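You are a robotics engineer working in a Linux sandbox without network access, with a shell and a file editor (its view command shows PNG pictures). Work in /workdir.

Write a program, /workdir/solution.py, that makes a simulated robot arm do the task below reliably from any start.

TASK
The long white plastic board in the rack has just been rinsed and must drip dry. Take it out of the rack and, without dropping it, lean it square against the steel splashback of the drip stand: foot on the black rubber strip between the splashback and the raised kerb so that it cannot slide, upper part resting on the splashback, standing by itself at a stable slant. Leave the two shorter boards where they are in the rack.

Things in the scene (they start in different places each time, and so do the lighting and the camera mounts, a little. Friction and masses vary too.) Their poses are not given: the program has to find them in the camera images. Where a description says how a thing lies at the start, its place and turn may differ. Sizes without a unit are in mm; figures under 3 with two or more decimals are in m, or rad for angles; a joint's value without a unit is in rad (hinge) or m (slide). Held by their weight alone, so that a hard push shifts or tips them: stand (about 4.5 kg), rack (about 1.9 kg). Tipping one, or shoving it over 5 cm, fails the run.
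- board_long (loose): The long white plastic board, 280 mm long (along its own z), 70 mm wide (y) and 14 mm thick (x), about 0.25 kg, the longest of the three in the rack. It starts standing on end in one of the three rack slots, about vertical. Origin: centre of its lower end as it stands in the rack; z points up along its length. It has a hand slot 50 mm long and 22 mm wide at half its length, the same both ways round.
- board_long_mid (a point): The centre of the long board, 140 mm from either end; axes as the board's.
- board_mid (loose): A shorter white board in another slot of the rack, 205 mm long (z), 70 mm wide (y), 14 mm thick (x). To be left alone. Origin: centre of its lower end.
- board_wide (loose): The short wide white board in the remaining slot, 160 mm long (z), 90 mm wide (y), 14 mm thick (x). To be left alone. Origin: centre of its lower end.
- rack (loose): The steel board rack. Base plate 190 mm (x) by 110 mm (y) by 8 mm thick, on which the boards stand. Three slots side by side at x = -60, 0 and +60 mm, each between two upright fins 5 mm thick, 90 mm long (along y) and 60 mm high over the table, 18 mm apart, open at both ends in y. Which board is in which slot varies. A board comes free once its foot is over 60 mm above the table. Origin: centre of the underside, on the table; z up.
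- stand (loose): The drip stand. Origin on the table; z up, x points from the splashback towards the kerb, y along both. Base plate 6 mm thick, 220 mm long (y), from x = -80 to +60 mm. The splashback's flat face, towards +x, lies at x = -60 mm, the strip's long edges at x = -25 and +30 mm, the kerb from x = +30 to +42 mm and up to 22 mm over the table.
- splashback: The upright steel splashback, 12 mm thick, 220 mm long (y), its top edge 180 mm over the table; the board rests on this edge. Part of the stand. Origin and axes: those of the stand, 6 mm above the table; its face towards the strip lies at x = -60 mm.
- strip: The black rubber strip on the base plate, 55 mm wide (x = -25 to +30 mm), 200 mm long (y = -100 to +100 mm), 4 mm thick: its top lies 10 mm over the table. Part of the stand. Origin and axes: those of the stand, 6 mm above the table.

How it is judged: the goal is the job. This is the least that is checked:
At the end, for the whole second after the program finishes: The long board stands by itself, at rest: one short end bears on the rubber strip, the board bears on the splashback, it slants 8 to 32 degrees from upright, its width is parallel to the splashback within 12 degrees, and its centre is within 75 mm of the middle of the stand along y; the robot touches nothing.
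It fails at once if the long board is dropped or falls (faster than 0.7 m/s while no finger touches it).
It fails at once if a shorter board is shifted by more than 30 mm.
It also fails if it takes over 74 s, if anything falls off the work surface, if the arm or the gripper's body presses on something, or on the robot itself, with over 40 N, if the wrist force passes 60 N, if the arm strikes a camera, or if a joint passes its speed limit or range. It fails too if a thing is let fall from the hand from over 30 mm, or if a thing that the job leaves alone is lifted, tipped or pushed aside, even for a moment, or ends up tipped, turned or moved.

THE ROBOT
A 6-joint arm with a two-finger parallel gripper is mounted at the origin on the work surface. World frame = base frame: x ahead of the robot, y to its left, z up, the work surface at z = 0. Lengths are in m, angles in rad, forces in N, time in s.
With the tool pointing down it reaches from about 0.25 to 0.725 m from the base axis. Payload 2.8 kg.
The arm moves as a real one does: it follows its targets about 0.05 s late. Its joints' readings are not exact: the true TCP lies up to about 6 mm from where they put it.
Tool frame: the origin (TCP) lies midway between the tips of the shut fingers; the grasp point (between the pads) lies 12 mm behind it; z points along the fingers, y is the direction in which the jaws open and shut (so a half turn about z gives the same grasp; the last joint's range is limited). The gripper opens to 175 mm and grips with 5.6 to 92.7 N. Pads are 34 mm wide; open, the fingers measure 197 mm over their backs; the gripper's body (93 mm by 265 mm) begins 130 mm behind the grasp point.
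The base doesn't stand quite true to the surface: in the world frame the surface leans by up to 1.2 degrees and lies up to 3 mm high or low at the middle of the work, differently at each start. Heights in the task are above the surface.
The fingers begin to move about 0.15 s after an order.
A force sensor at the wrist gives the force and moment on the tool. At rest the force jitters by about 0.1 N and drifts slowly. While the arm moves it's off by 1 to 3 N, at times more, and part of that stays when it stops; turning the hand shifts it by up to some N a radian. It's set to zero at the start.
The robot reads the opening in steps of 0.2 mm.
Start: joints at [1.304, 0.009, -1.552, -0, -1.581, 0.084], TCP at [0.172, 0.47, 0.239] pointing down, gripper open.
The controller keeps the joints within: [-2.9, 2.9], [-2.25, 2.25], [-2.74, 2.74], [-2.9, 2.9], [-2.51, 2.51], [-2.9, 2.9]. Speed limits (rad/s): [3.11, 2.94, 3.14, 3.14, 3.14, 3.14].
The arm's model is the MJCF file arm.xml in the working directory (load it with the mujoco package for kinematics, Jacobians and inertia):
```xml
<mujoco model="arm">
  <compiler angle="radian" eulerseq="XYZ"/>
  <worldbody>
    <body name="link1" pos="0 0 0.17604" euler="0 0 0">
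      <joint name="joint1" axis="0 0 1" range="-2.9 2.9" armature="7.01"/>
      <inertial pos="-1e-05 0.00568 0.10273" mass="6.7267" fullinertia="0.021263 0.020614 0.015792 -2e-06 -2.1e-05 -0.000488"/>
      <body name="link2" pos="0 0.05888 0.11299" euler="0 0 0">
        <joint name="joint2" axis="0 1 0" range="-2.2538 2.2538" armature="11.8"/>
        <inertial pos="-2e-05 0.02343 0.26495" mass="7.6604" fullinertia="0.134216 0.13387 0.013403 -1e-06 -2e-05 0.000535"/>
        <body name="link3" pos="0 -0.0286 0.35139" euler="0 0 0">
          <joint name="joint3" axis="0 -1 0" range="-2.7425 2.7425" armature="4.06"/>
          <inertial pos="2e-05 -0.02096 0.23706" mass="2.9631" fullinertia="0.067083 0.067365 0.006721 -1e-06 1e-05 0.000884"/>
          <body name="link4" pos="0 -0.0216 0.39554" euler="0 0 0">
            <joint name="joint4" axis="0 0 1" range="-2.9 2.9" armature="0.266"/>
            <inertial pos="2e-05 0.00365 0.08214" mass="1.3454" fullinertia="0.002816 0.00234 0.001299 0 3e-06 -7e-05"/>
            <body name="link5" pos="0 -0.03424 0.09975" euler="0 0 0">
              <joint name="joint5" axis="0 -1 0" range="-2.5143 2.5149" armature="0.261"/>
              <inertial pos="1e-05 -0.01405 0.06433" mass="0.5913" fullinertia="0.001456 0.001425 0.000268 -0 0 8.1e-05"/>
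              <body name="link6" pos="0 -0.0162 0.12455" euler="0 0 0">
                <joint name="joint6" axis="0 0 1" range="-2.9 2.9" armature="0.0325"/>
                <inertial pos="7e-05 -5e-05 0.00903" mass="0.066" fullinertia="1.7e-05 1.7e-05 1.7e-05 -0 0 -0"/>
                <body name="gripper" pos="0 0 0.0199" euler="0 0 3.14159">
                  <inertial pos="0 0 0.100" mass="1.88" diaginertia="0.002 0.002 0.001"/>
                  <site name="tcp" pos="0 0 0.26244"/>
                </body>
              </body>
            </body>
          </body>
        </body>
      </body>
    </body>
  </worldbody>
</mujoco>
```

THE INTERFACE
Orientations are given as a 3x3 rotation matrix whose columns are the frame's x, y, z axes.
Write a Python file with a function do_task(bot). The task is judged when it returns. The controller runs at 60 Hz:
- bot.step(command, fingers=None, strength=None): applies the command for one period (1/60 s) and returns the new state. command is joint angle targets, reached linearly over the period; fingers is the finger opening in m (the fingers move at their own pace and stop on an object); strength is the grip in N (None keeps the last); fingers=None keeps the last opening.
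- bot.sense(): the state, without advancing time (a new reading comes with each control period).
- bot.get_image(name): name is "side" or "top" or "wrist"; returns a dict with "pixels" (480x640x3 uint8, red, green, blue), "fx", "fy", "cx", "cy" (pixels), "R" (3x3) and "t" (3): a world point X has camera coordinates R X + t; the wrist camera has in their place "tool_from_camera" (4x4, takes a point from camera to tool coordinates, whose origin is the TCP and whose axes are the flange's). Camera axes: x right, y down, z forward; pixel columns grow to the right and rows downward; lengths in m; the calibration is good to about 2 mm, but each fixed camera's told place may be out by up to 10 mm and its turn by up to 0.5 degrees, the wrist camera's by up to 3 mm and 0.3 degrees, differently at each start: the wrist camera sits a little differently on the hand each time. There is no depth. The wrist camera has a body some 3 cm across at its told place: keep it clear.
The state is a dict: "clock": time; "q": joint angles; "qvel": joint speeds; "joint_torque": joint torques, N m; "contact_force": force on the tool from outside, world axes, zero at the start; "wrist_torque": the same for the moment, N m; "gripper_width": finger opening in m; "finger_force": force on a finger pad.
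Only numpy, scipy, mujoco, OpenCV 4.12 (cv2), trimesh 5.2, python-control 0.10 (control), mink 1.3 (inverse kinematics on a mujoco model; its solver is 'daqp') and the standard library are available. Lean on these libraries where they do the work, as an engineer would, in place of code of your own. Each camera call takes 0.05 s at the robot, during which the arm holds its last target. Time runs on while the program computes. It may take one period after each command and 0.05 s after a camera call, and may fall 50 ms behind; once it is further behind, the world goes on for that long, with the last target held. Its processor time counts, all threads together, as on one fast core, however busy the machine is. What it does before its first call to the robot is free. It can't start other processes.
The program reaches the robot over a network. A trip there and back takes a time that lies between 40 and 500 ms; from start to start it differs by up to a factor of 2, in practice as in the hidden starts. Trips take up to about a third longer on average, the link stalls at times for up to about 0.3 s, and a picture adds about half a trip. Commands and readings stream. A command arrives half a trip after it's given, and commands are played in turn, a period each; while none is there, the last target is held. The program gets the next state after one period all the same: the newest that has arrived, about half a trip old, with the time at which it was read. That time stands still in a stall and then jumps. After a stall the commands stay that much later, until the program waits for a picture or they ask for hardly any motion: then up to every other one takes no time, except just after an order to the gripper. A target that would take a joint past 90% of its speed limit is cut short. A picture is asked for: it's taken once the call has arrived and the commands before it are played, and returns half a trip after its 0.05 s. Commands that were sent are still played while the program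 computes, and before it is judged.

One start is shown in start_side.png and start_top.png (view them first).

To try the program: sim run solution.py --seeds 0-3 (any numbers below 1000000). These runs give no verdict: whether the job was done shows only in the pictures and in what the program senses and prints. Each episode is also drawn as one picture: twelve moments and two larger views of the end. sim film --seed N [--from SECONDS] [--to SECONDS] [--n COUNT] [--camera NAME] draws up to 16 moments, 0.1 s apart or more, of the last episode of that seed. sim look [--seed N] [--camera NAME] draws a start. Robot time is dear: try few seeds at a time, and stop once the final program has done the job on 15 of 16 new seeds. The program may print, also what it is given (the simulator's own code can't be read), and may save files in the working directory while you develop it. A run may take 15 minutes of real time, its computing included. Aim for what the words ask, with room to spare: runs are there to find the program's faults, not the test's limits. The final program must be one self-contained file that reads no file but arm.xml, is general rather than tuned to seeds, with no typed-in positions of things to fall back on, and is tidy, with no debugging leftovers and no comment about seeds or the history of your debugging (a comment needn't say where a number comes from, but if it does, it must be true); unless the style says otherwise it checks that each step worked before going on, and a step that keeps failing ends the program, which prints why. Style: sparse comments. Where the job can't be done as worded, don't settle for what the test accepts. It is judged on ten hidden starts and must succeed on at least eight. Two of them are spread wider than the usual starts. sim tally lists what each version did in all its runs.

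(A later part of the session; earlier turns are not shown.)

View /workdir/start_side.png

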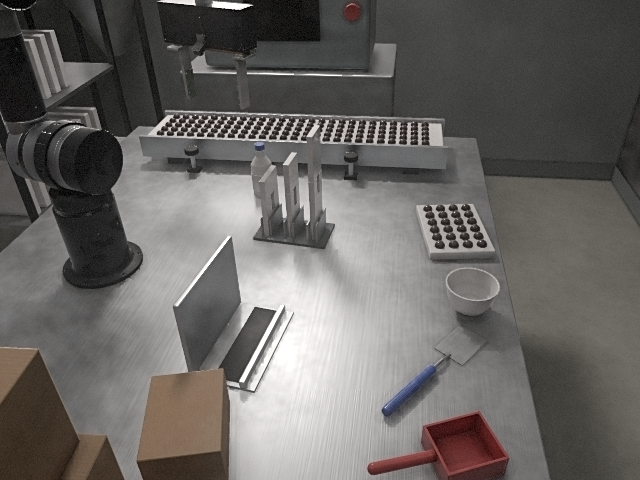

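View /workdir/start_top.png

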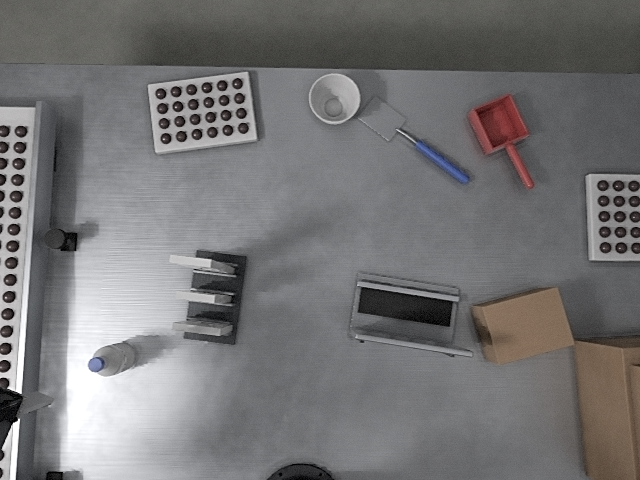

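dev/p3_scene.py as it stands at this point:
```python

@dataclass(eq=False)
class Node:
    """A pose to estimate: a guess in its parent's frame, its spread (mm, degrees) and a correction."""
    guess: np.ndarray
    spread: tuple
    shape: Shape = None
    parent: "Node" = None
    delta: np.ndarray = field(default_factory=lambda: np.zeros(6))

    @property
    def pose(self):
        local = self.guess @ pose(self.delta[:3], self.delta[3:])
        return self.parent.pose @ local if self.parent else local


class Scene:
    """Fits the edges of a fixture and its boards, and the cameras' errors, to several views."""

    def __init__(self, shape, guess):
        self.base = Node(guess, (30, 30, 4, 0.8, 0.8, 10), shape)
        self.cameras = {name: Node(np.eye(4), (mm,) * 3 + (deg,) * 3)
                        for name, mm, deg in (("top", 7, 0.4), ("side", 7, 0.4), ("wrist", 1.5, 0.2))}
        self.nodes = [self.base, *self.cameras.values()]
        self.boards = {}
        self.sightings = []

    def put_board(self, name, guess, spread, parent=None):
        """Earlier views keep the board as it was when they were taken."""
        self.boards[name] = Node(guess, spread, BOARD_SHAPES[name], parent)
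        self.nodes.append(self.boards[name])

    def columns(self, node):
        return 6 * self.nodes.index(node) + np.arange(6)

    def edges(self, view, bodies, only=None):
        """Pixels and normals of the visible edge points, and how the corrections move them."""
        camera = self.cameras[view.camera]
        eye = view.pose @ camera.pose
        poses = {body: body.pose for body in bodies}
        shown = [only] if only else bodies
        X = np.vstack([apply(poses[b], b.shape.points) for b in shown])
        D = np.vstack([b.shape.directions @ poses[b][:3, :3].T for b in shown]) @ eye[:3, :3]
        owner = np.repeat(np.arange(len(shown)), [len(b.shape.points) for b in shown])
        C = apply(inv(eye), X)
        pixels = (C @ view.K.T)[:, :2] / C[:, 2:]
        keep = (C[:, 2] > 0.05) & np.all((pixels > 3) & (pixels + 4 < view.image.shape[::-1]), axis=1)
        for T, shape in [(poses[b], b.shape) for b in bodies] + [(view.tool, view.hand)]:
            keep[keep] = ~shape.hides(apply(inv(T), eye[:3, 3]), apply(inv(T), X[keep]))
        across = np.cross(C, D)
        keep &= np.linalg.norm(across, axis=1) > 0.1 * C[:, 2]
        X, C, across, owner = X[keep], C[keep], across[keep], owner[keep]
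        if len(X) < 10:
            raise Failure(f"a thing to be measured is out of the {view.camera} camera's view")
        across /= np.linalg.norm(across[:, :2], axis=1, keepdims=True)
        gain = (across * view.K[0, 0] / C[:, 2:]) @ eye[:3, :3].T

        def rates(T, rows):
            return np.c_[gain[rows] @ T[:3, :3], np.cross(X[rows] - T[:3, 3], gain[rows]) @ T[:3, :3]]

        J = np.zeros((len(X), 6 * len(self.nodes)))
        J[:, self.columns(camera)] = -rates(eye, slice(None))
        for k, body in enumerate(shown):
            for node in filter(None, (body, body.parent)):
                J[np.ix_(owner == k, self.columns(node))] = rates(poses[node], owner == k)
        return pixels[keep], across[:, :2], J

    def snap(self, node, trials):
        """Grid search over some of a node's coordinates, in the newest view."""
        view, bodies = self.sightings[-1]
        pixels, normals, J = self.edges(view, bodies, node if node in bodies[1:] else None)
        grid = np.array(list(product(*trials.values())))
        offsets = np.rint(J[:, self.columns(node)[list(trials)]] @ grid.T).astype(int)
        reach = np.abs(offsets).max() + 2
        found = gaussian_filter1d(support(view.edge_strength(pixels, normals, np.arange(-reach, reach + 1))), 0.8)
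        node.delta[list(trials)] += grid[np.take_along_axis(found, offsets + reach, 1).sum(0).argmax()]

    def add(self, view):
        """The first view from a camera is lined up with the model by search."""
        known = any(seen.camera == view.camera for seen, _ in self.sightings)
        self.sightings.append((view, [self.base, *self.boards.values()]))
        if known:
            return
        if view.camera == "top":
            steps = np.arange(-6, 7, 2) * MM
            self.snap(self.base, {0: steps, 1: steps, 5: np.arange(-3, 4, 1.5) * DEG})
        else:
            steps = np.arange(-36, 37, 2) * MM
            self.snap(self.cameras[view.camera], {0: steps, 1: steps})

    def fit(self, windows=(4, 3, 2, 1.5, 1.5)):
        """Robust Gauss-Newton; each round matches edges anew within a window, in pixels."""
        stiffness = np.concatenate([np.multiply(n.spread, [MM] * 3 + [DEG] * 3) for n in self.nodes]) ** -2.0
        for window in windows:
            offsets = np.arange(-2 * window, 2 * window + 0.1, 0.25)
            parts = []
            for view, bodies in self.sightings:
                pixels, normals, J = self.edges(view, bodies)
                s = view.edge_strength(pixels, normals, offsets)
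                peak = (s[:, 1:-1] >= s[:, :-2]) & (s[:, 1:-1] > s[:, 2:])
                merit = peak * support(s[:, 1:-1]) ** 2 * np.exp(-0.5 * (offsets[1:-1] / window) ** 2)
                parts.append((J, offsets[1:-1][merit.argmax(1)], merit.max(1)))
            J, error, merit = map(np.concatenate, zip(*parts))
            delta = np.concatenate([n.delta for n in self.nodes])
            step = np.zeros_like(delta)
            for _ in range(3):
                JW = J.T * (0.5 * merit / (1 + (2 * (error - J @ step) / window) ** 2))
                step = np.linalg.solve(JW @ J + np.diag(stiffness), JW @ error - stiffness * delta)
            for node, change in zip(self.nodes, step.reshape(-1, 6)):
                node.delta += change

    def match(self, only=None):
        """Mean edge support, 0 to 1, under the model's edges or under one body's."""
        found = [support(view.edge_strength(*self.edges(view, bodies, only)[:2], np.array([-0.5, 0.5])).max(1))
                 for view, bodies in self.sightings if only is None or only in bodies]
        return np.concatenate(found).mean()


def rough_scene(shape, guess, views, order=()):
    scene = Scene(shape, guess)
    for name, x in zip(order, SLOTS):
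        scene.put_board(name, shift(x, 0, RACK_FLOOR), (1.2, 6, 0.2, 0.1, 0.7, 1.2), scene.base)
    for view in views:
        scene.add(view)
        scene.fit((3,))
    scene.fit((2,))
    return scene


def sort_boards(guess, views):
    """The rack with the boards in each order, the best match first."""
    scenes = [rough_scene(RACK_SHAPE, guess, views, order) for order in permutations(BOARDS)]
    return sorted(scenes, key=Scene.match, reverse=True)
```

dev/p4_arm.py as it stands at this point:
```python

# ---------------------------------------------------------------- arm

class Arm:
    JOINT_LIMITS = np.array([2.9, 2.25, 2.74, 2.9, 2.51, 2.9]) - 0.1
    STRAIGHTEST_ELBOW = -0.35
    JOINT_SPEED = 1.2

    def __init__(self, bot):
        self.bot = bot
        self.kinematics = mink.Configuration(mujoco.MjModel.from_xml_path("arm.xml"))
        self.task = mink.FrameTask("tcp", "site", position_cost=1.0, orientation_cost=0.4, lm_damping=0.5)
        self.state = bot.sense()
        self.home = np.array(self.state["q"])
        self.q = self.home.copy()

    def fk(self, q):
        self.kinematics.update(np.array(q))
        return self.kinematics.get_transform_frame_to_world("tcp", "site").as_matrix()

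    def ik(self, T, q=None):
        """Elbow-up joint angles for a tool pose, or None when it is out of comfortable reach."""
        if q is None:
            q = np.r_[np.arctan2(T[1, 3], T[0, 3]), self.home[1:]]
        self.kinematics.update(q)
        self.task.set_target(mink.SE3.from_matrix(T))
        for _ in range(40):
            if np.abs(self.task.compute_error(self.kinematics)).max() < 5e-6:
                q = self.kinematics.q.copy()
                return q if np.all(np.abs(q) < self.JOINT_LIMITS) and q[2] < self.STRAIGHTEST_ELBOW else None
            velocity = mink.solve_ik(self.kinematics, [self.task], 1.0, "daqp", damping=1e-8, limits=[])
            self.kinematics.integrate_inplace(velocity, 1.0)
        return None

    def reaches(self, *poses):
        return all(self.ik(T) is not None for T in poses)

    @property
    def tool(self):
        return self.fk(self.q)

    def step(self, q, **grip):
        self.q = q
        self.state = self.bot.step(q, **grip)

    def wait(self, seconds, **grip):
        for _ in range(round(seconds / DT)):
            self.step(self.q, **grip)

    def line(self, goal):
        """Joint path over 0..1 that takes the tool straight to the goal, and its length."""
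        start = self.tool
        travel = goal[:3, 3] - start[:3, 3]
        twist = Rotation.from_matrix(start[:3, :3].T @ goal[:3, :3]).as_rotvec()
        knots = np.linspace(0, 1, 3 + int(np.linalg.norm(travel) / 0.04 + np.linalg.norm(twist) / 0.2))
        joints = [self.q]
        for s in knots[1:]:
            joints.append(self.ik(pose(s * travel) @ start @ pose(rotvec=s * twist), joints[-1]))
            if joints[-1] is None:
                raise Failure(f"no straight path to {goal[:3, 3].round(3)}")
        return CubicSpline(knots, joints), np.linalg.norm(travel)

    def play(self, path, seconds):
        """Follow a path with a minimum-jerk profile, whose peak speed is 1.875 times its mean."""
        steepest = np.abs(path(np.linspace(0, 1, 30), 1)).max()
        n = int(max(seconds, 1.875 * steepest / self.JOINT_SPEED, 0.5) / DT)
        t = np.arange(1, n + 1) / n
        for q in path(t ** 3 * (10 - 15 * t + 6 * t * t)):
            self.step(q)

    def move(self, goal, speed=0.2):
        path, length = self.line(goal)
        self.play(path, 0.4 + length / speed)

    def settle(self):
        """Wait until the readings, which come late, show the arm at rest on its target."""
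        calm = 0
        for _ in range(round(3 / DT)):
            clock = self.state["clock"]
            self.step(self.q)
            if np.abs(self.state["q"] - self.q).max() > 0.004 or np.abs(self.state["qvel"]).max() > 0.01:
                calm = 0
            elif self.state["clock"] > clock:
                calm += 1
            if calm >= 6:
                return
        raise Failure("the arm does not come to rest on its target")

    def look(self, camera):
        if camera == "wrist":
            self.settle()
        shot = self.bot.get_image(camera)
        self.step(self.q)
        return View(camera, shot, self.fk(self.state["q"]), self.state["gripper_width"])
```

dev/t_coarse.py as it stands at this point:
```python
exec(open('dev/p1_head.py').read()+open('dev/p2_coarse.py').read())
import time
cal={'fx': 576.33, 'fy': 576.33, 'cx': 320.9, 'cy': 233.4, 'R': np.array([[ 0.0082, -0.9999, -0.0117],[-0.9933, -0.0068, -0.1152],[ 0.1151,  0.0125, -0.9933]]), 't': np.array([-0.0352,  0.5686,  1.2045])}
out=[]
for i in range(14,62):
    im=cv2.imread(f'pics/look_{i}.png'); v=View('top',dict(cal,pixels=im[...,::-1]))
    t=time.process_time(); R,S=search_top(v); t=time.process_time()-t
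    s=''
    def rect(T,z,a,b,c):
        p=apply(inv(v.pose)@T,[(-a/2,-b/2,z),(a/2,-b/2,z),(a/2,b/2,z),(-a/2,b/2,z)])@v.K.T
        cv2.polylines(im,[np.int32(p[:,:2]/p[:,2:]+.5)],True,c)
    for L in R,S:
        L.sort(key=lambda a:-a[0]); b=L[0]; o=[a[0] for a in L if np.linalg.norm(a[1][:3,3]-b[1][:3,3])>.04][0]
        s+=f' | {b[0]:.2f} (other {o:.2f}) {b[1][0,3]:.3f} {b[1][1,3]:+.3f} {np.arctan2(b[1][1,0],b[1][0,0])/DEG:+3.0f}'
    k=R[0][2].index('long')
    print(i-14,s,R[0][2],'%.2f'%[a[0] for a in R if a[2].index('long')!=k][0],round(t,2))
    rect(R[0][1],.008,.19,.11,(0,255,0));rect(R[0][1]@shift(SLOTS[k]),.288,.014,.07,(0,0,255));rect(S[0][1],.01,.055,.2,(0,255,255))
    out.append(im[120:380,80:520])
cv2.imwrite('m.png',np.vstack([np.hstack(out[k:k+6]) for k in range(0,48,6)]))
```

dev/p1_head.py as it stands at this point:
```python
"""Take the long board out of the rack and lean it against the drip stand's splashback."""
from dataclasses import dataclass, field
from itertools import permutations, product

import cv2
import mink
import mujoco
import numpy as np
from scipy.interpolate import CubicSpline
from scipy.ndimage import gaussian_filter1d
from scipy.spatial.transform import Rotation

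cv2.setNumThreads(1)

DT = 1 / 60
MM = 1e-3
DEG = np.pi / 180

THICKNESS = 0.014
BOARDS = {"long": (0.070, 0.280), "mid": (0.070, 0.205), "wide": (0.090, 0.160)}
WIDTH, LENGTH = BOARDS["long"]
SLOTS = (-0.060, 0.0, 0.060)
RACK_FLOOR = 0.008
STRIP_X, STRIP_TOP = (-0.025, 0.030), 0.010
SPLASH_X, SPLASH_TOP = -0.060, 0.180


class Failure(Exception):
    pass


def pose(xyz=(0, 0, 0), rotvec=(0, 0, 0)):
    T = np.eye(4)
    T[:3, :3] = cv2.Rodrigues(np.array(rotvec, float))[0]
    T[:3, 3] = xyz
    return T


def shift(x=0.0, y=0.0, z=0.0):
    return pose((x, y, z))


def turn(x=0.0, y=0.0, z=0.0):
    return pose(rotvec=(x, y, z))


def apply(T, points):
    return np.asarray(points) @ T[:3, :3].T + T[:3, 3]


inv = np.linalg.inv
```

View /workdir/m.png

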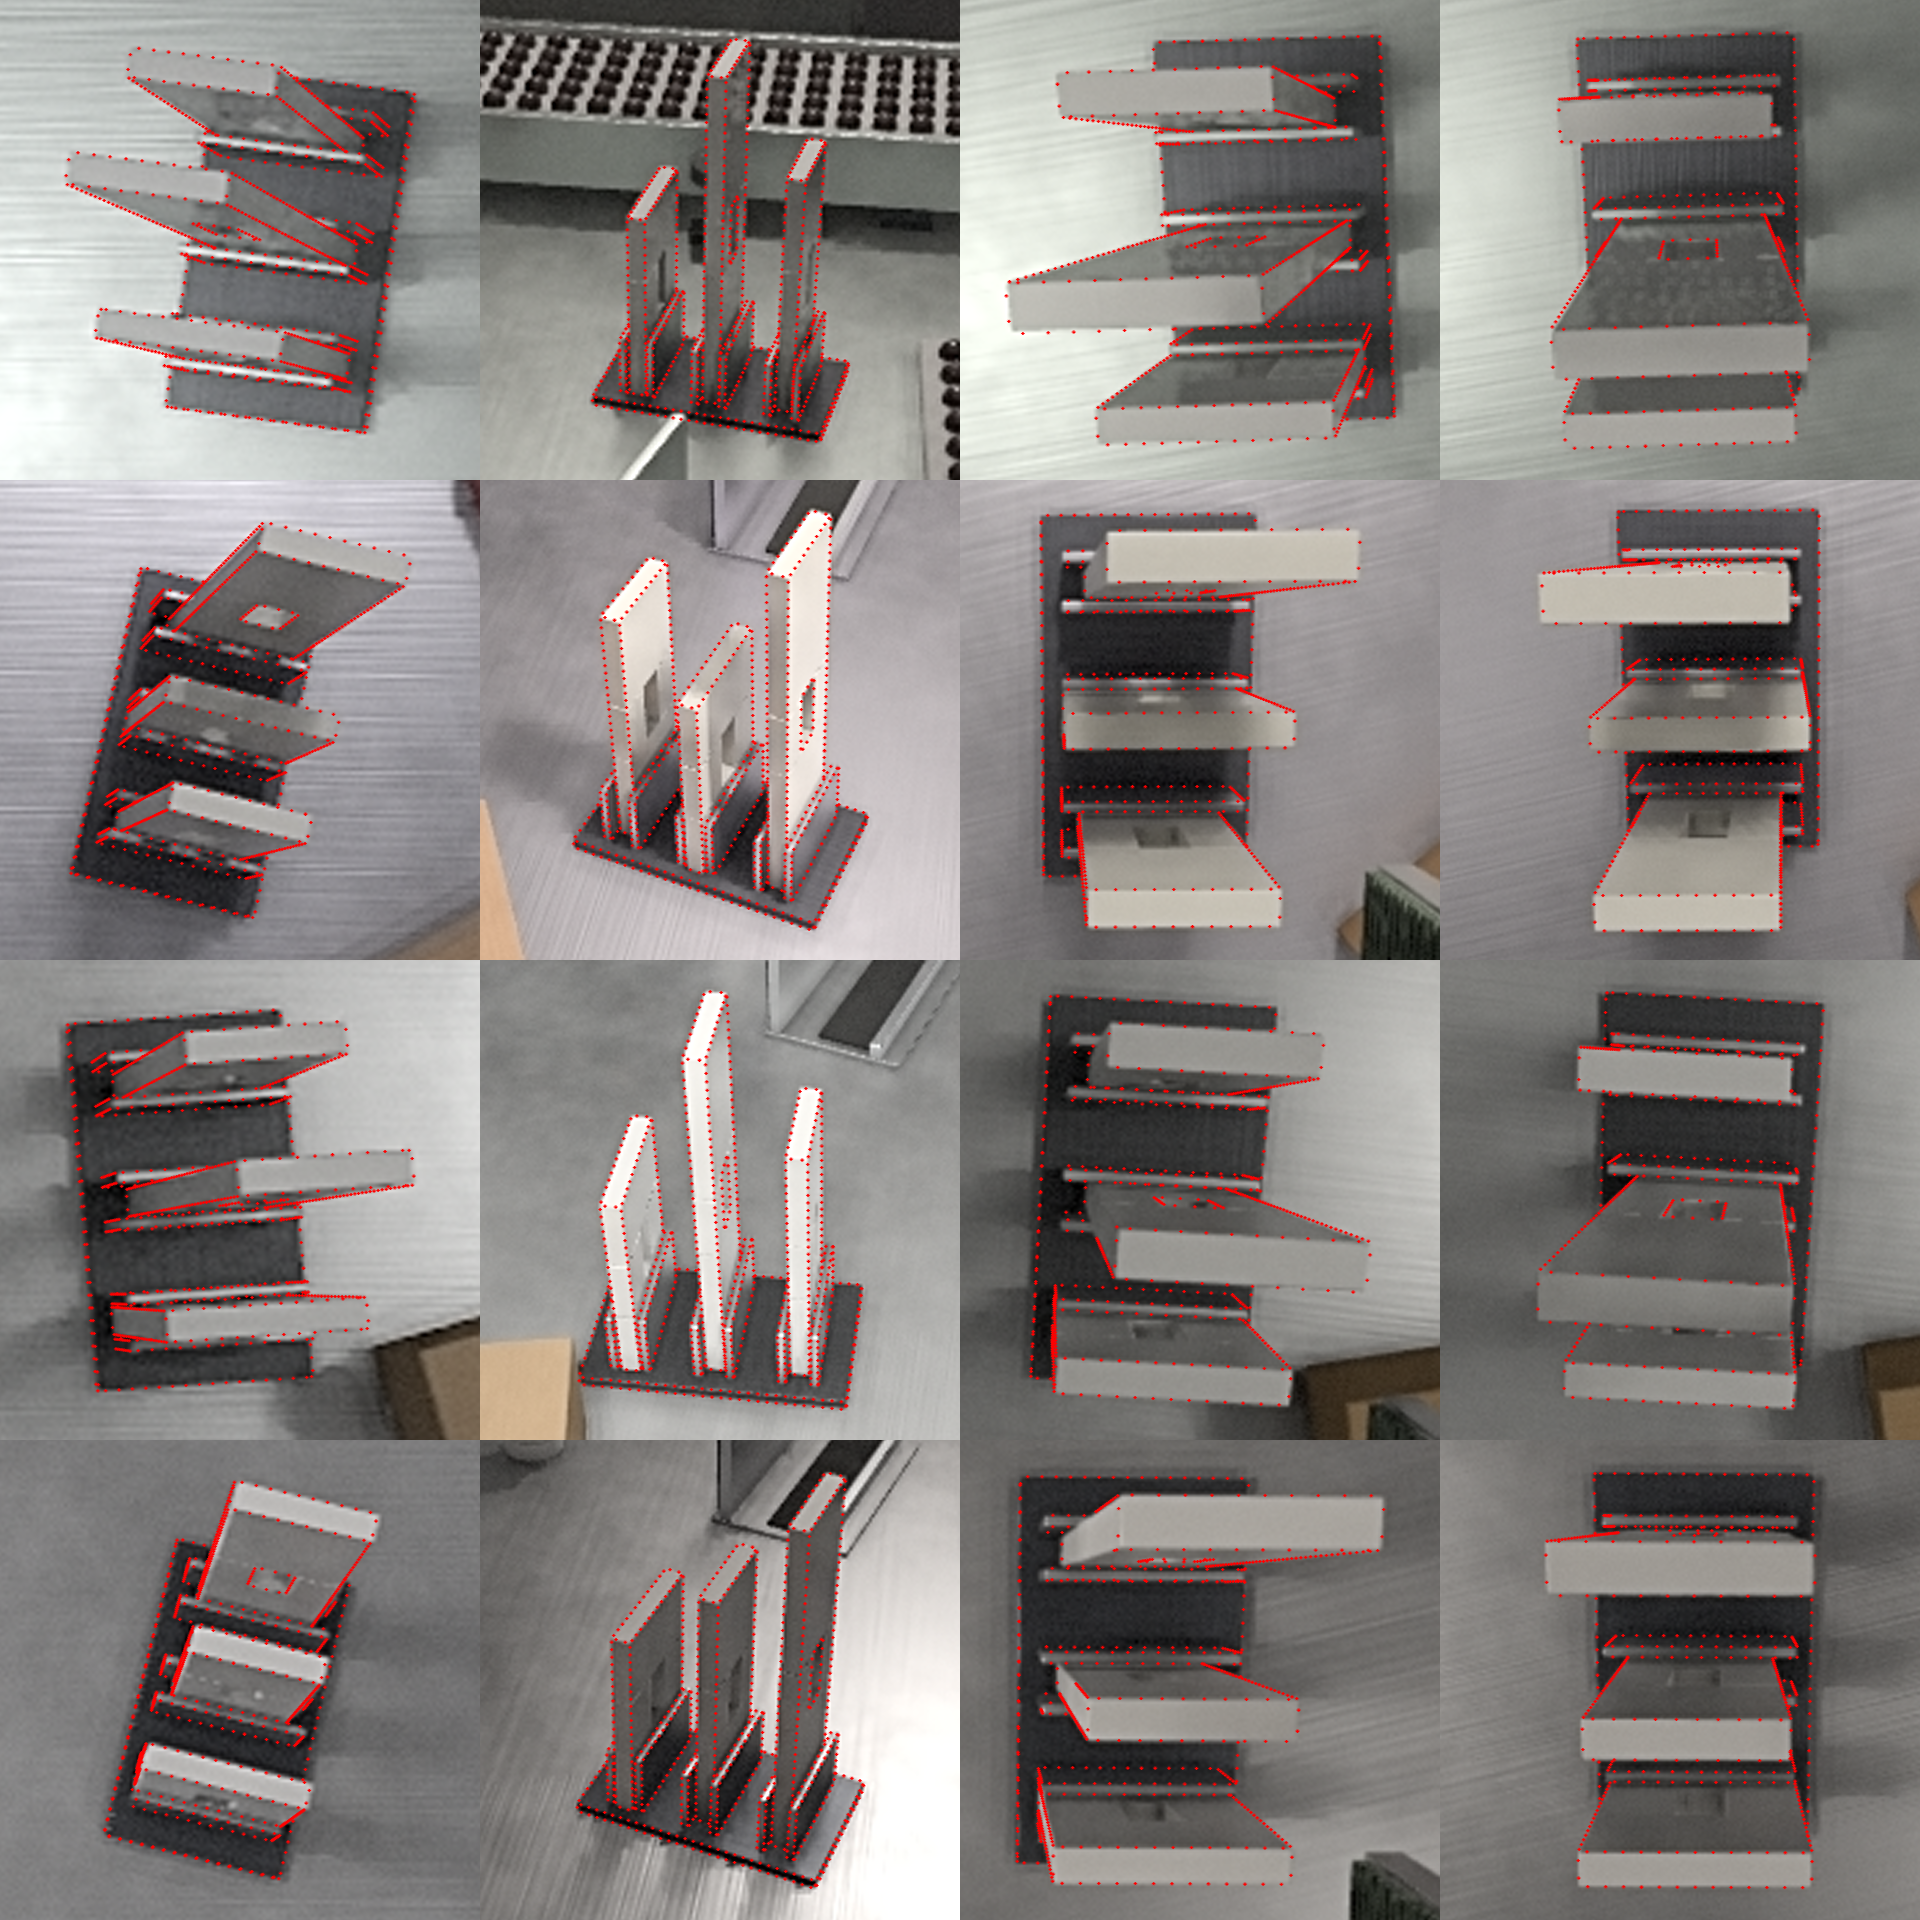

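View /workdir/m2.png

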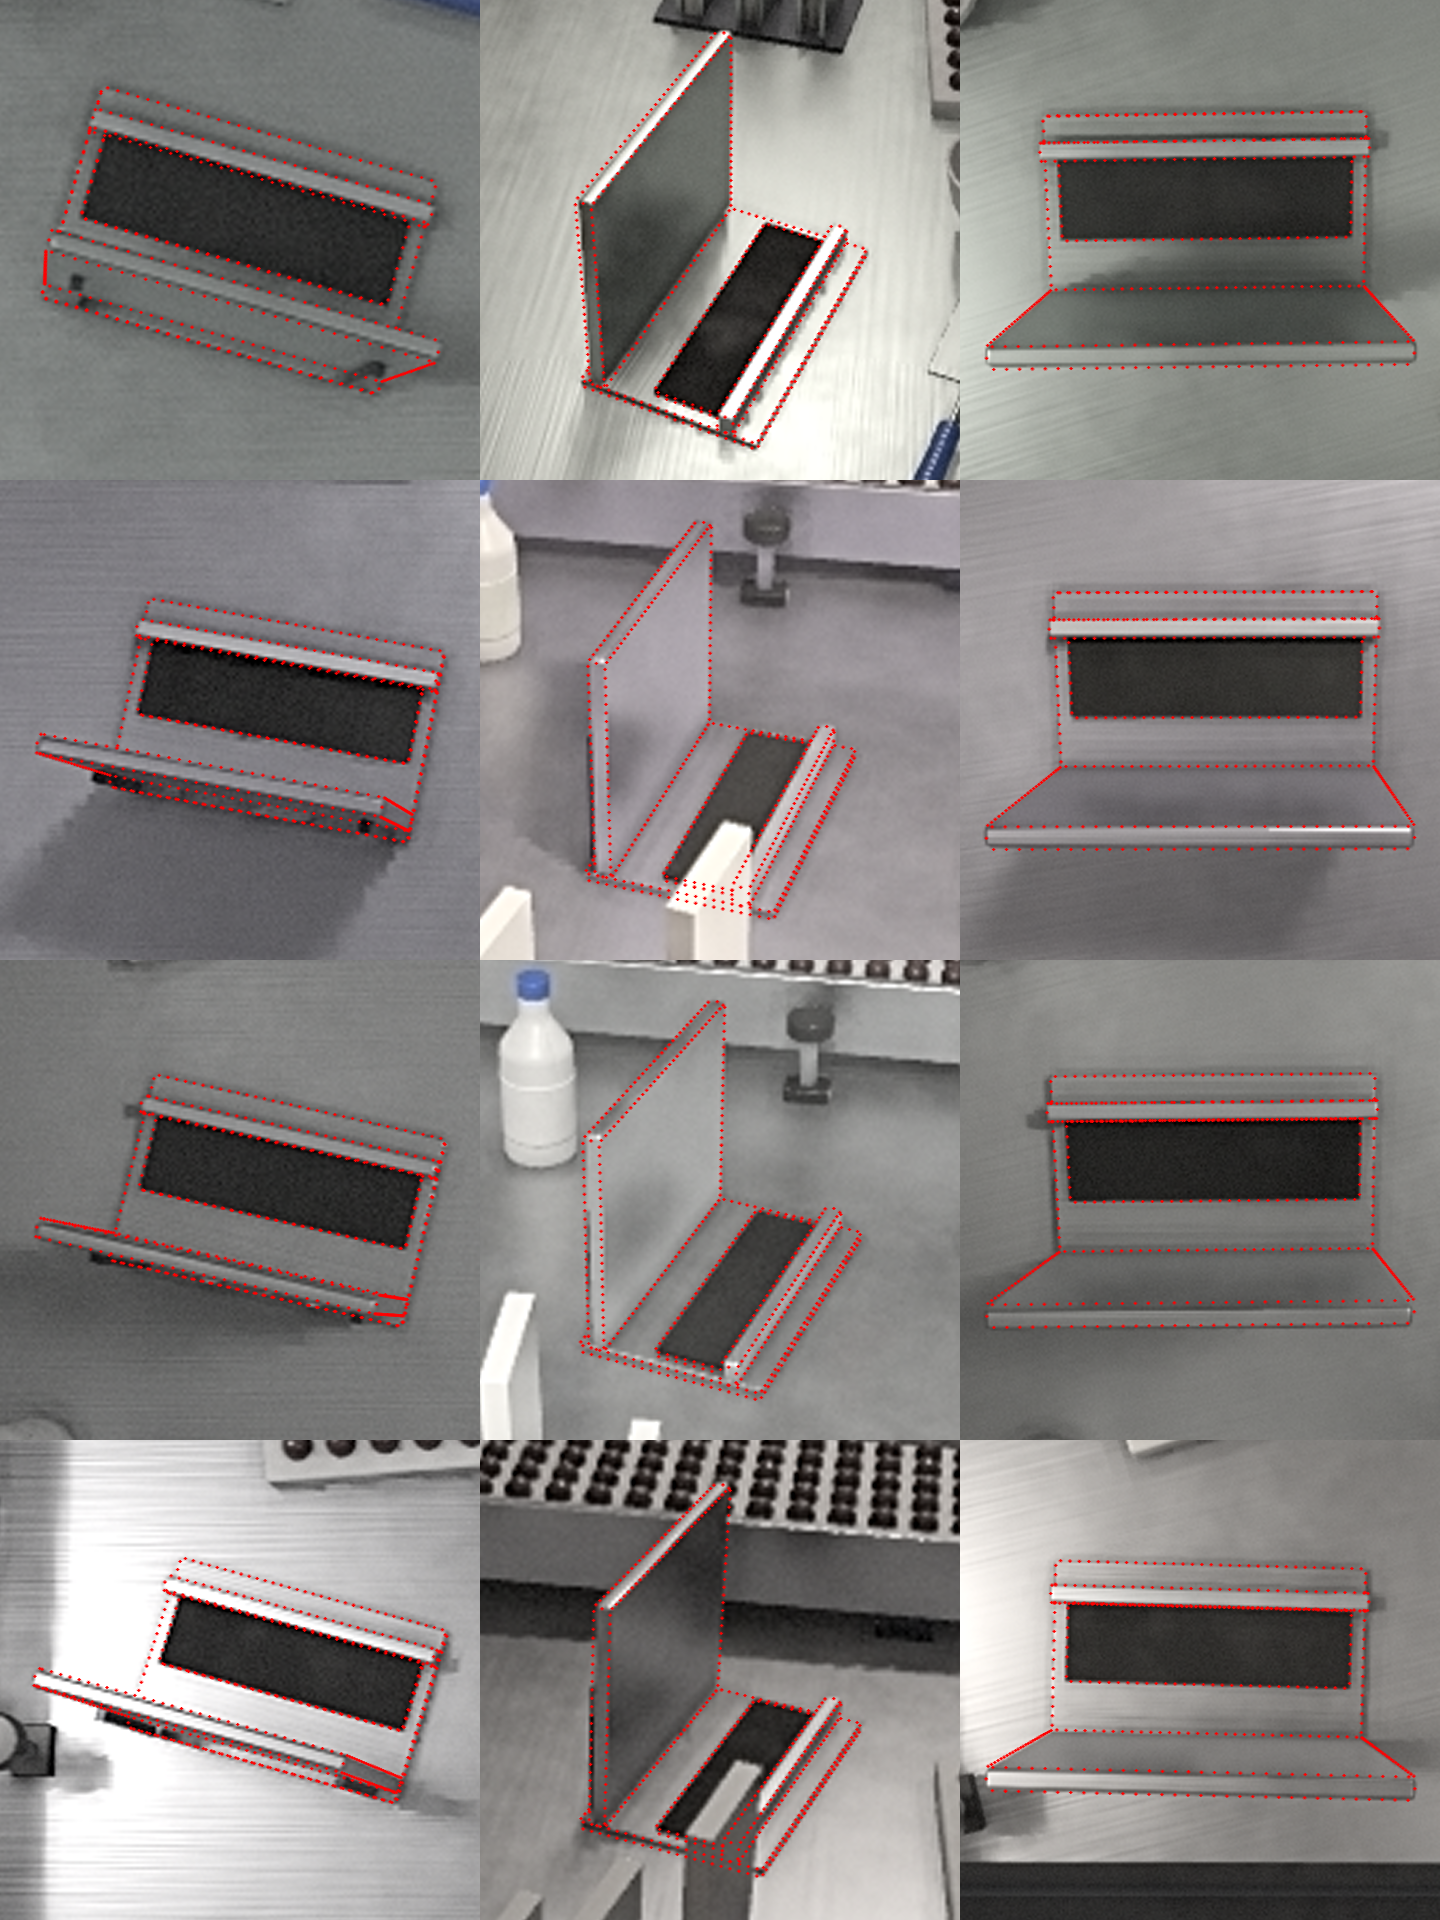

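```bash
cd /workdir
python - <<'E'
p='dev/p3_scene.py'; s=open(p).read()
s=s.replace('''    parent: "Node" = None
''','''    parent: "Node" = None
    pivot: float = 0.0
''')
s=s.replace("local = self.guess @ pose(self.delta[:3], self.delta[3:])","local = self.guess @ pose(self.delta[:3] + (0, 0, self.pivot), self.delta[3:]) @ shift(z=-self.pivot)")
s=s.replace("def put_board(self, name, guess, spread, parent=None):","def put_board(self, name, guess, spread, parent=None, pivot=0.0):")
s=s.replace('''BOARD_SHAPES[name], parent)
        self.nodes.append(self.boards[name])
''','''BOARD_SHAPES[name], parent, pivot)
        self.nodes.append(self.boards[name])
        return self.boards[name]
''')
s=s.replace("rates(poses[node], owner == k)","rates(poses[node] @ shift(z=node.pivot), owner == k)")
s=s.replace("self.edges(view, bodies, node if node in bodies[1:] else None)","self.edges(view, bodies)")
open(p,'w').write(s)
p='dev/p4_arm.py'; s=open(p).read()
s=s.replace('''    def look(self''','''    def force(self):
        readings = []
        for _ in range(8):
            self.step(self.q)
            readings.append(self.state["contact_force"])
        return np.mean(readings, 0)

    def feel(self, goal, speed, direction, threshold):
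        """Creep towards the goal until pushed along a direction, then undo the link's overshoot."""
        path, length = self.line(goal)
        targets = path(np.linspace(0, 1, int(length / speed / DT) + 2))
        self.settle()
        unloaded = self.force()
        pushed = {}
        for q in [*targets, *[targets[-1]] * round(0.8 / DT)]:
            self.step(q)
            if (self.state["contact_force"] - unloaded) @ direction > threshold:
                pushed[self.state["clock"]] = self.state["q"]
            else:
                pushed.clear()
            if len(pushed) >= 3:
                touch = np.mean(list(pushed.values()), 0)
                nearest = targets[np.linalg.norm(targets - touch, axis=1).argmin()]
                for back in np.linspace(q, nearest, 10):
                    self.step(back)
                return True
        return False

    def fingers(self, opening, seconds, strength=None):
        """Ease the fingers to an opening and wait until they reach it or bear on something."""
        for width in np.linspace(self.state["gripper_width"], opening, round(seconds / DT)):
            self.step(self.q, fingers=width, strength=strength)
        for _ in range(round(2 / DT)):
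            self.step(self.q)
            error = self.state["gripper_width"] - opening
            if abs(error) < 2 * MM or (strength and self.state["finger_force"] > 0.6 * strength):
                return

    def look(self''')
open(p,'w').write(s)
p='dev/p1_head.py'; s=open(p).read()
s=s.replace('''0.180

''','''0.180

GRIP_HEIGHT = LENGTH - 0.022
GRIP_FORCE = 40.0
OPENING = WIDTH + 0.045
STANDOFF = 0.075
VIEW_HEIGHT = 0.38
LIFT = BOARDS["mid"][1] + 0.025
FOOT_X = 0.0
SLANT = np.arctan2(FOOT_X - SPLASH_X, SPLASH_TOP - STRIP_TOP)
SET_DOWN_SLANT = SLANT - 3 * DEG

''',1)
open(p,'w').write(s)
E
cat > dev/p5_task.py <<'E'

# ---------------------------------------------------------------- plan

def tilted(tilt):
    """Tool pointing down and towards +x by the tilt, jaws along y."""
    return turn(y=-tilt) @ turn(x=np.pi)


def viewpoint(arm, base, y=0.0):
    outward = base @ turn(z=np.pi * (base[0, 0] < 0))
    for tilt in np.arange(0, 31, 5) * DEG:
        tool = outward @ shift(-0.03 - 0.1 * tilt, y, VIEW_HEIGHT) @ tilted(tilt)
        if arm.reaches(tool, shift(z=0.02) @ tool):
            return tool
    raise Failure(f"no reachable viewpoint over {base[:2, 3].round(3)}")


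@dataclass
class Plan:
    """A grip across the board's width; tilting the hand outwards extends the arm's reach."""
    tilt: float
    flip: float

    @property
    def grip(self):
        return shift(z=GRIP_HEIGHT) @ tilted(self.tilt) @ shift(z=0.012)

    def leaning(self, slant, height=0.0):
        """The board in the stand's frame, its lowest edge at a height over the strip."""
        return shift(FOOT_X, 0, STRIP_TOP + height) @ turn(y=-slant) @ shift(THICKNESS / 2) @ turn(z=self.flip)


def make_plan(arm, board, stand):
    for tilt in np.arange(0, 41, 5) * DEG:
        plan = Plan(tilt, np.pi * (stand[0, 0] < 0))
        stops = (board, board @ shift(z=LIFT + 0.02), stand @ plan.leaning(SET_DOWN_SLANT, LIFT + 0.02),
                 stand @ plan.leaning(SLANT + 3 * DEG, -0.02))
        if arm.reaches(*(T @ plan.grip for T in stops)):
            return plan
    raise Failure("no grip reaches both the rack and the stand")


# ---------------------------------------------------------------- steps

GOOD_MATCH = 0.58


def survey(views):
    rack_places, strip_places = search_top(views[0])
    racks, stands = [], []
    for place in rack_places:
        with suppress(Failure):
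            racks.append(sort_boards(place, views)[0])
    for place, flip in product(strip_places, (0, np.pi)):
        with suppress(Failure):
            stands.append(rough_scene(STAND_SHAPE, place @ turn(z=flip) @ shift(-np.mean(STRIP_X)), views))
    if not (racks and stands):
        raise Failure("the fixed cameras do not show both the rack and the stand")
    return max(racks, key=Scene.match), max(stands, key=Scene.match)


def measure_stand(arm, stand):
    for y in (0.0, 0.05):
        arm.move(viewpoint(arm, stand.base.pose, y), 0.35)
        stand.add(arm.look("wrist"))
        stand.fit()
        if stand.match() > GOOD_MATCH:
            print(f"stand at {stand.base.pose[:3, 3].round(3)}, match {stand.match():.2f}")
            return
    raise Failure(f"the stand is not recognised (match {stand.match():.2f})")


def measure_rack(arm, rack, views):
    """Seen from one side, the boards' tops part by height, which tells the long one."""
    inwards = -np.copysign(0.08, rack.base.pose[1, 3])
    for y in (inwards, -inwards):
        arm.move(viewpoint(arm, rack.base.pose, y), 0.35)
        views = views + [arm.look("wrist")]
        rack, *others = sort_boards(rack.base.guess, views)
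        slot = list(rack.boards).index("long")
        lead = rack.match() - max(s.match() for s in others if list(s.boards).index("long") != slot)
        rack.fit()
        if rack.match() > GOOD_MATCH and lead > 0.01:
            print(f"rack at {rack.base.pose[:3, 3].round(3)} holds {list(rack.boards)}, "
                  f"match {rack.match():.2f}, lead {lead:.2f}")
            return rack
    raise Failure(f"the long board is not recognised (match {rack.match():.2f}, lead {lead:.2f})")


def holding(arm):
    return abs(arm.state["gripper_width"] - WIDTH) < 5 * MM and arm.state["finger_force"] > 0.3 * GRIP_FORCE


def pick(arm, rack, plan):
    board = rack.boards["long"]
    for _ in range(2):
        arm.step(arm.q, fingers=OPENING)
        above = board.pose @ plan.grip @ shift(z=-STANDOFF)
        arm.move(above)
        rack.add(arm.look("wrist"))
        rack.fit()
        arm.move(board.pose @ plan.grip, 0.09)
        arm.fingers(WIDTH - 0.015, 1.0, GRIP_FORCE)
        arm.settle()
        if holding(arm):
            break
        arm.fingers(OPENING, 0.5)
    else:
        raise Failure("the fingers do not get hold of the long board")
    arm.move(board.pose @ shift(z=LIFT) @ plan.grip, 0.10)
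    if not holding(arm):
        raise Failure("the board slipped out on leaving the rack")


def carry(arm, stand, plan):
    """Bring the foot over the strip; returns the grip as measured there."""
    for height, speed in ((LIFT, 0.2), (0.03, 0.13)):
        arm.move(stand.base.pose @ plan.leaning(SET_DOWN_SLANT, height) @ plan.grip, speed)
    board = stand.put_board("long", arm.tool @ inv(plan.grip), (2, 1.5, 2.5, 0.4, 1.0, 1.0), pivot=GRIP_HEIGHT)
    for camera in ("wrist", "side"):
        stand.add(arm.look(camera))
    if not holding(arm):
        raise Failure("the board slipped out on the way to the stand")
    stand.fit()
    print("DBG held", (board.delta / ([MM] * 3 + [DEG] * 3)).round(1), round(stand.match(board), 2), arm.state["clock"])
    return inv(board.pose) @ arm.tool


def lean(arm, stand, plan, grip):
    base = stand.base.pose

    def tool(slant, height):
        return base @ plan.leaning(slant, height) @ grip

    arm.move(tool(SET_DOWN_SLANT, 6 * MM), 0.04)
    if not arm.feel(tool(SET_DOWN_SLANT, -10 * MM), 2.5 * MM, base[:3, 2], 1.8):
        raise Failure("the board's foot does not meet the strip")
    height = (arm.tool - tool(SET_DOWN_SLANT, 0))[:3, 3] @ base[:3, 2]
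    print("DBG foot", height / MM, arm.state["clock"])
    arm.move(tool(SLANT - 1.1 * DEG, height), 0.015)
    if not arm.feel(tool(SLANT + 2 * DEG, height), 2 * MM, (base @ turn(y=-SLANT))[:3, 0], 1.5):
        raise Failure("the board does not meet the splashback")
    print("DBG lean", (arm.tool - tool(SLANT, height))[:3, 3] @ base[:3, 0] / MM, arm.state["clock"])


def release(arm):
    arm.fingers(OPENING, 1.0)
    if arm.state["gripper_width"] < WIDTH + 0.02:
        raise Failure("the fingers do not open")
    arm.move(arm.tool @ shift(z=-STANDOFF), 0.08)


def verify(arm, stand, plan):
    board = stand.put_board("long", plan.leaning(SLANT), (5, 5, 1, 0.5, 2, 2), stand.base)
    for camera in ("wrist", "side"):
        stand.add(arm.look(camera))
    stand.fit()
    back = inv(stand.base.pose) @ board.pose @ turn(z=plan.flip) @ shift(-THICKNESS / 2)
    foot, slant, skew = back[0, 3], np.arcsin(-back[0, 2]), np.arcsin(back[0, 1])
    gap = -apply(inv(back), (SPLASH_X, back[1, 3], SPLASH_TOP))[0]
    seen = (f"foot at x = {foot / MM:.0f} mm, slant {slant / DEG:.1f} deg, skew {skew / DEG:.1f} deg, "
            f"{gap / MM:.1f} mm from the splashback, match {stand.match(board):.2f}")
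    if not (stand.match(board) > 0.45 and STRIP_X[0] < foot < STRIP_X[1] and abs(gap) < 5 * MM
            and abs(slant - SLANT) < 6 * DEG and abs(skew) < 6 * DEG):
        raise Failure(f"the board is not seen leaning as it should: {seen}")
    print(f"the board leans: {seen}")


def do_task(bot):
    arm = Arm(bot)
    try:
        views = [arm.look("top"), arm.look("side")]
        arm.move(shift(z=VIEW_HEIGHT - arm.tool[2, 3]) @ arm.tool)
        rack, stand = survey(views)
        measure_stand(arm, stand)
        rack = measure_rack(arm, rack, views)
        plan = make_plan(arm, rack.boards["long"].pose, stand.base.pose)
        print("DBG tilt", plan.tilt / DEG, arm.state["clock"])
        pick(arm, rack, plan)
        grip = carry(arm, stand, plan)
        lean(arm, stand, plan, grip)
        release(arm)
        verify(arm, stand, plan)
    except Failure as reason:
        print(f"stopped: {reason}")
E
sed -i 's/^from dataclasses/from contextlib import suppress\nfrom dataclasses/' dev/p1_head.py
cat > dev/build.sh <<'E'
cd /workdir; cat dev/p1_head.py dev/p2_coarse.py dev/p3_scene.py dev/p4_arm.py <(echo) dev/p5_task.py > dev/full.py
cat dev/full.py dev/rec.py > dev/run.py; grep -v '"DBG' dev/full.py > solution.py
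E
bash dev/build.sh
cat > dev/t_reach.py <<'E'
exec(open('solution.py').read()+open('dev/util.py').read())
class B(FB):
    Q=[]
    def step(s,q,**k): s.Q.append(q); return dict(q=q)
rng=np.random.default_rng(0); res=[]
for i in range(200):
    x=rng.uniform(.37,.70); y=rng.uniform(-.16,.16); sg=rng.choice([-1,1])
    rack=pose((x+rng.uniform(-.05,.05),y+sg*.21,0),(0,0,rng.uniform(-.6,.6))); st=pose((x+rng.uniform(-.05,.05),y-sg*.21,0),(0,0,rng.uniform(-.6,.6)))
    b=rack@shift(rng.choice(SLOTS),0,.008); bot=B(); bot.Q=[]; a=Arm(bot)
    try:
        a.move(shift(z=VIEW_HEIGHT - a.tool[2, 3]) @ a.tool); a.move(viewpoint(a,st),.35); a.move(viewpoint(a,rack,-np.copysign(.08,rack[1,3])),.35)
        p=make_plan(a,b,st)
        for T in (b@p.grip@shift(z=-STANDOFF),b@p.grip,b@shift(z=LIFT)@p.grip,st@p.leaning(SET_DOWN_SLANT,LIFT)@p.grip,st@p.leaning(SLANT)@p.grip,st@p.leaning(SLANT)@p.grip@shift(z=-STANDOFF)): a.move(T)
        Q=np.array(bot.Q); res.append([p.tilt/DEG,*np.abs(Q).max(0),np.abs(np.diff(Q,axis=0)).max()*60])
    except Failure as e: print(b[:2,3],round(np.hypot(*b[:2,3]),2),round(np.arcsin(b[1,0])/DEG),st[:2,3],round(np.arcsin(st[1,0])/DEG),e)
res=np.array(res); print(len(res),res.max(0),np.unique(res[:,0].round(),return_counts=True))
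E
OMP_NUM_THREADS=1 python dev/t_reach.py
```

```text
[ 0.79 -0.33] 0.86 31 [0.65 0.05] 32 no grip reaches both the rack and the stand
[0.67 0.3 ] 0.73 -24 [ 0.59 -0.09] -3 no grip reaches both the rack and the stand
198 [40.    1.3   1.2   2.52  1.19  2.18  1.85  1.21] (array([ 0.,  5., 10., 15., 20., 25., 30., 35., 40.]), array([65, 24, 30, 31, 17, 14, 12,  3,  2]))
```

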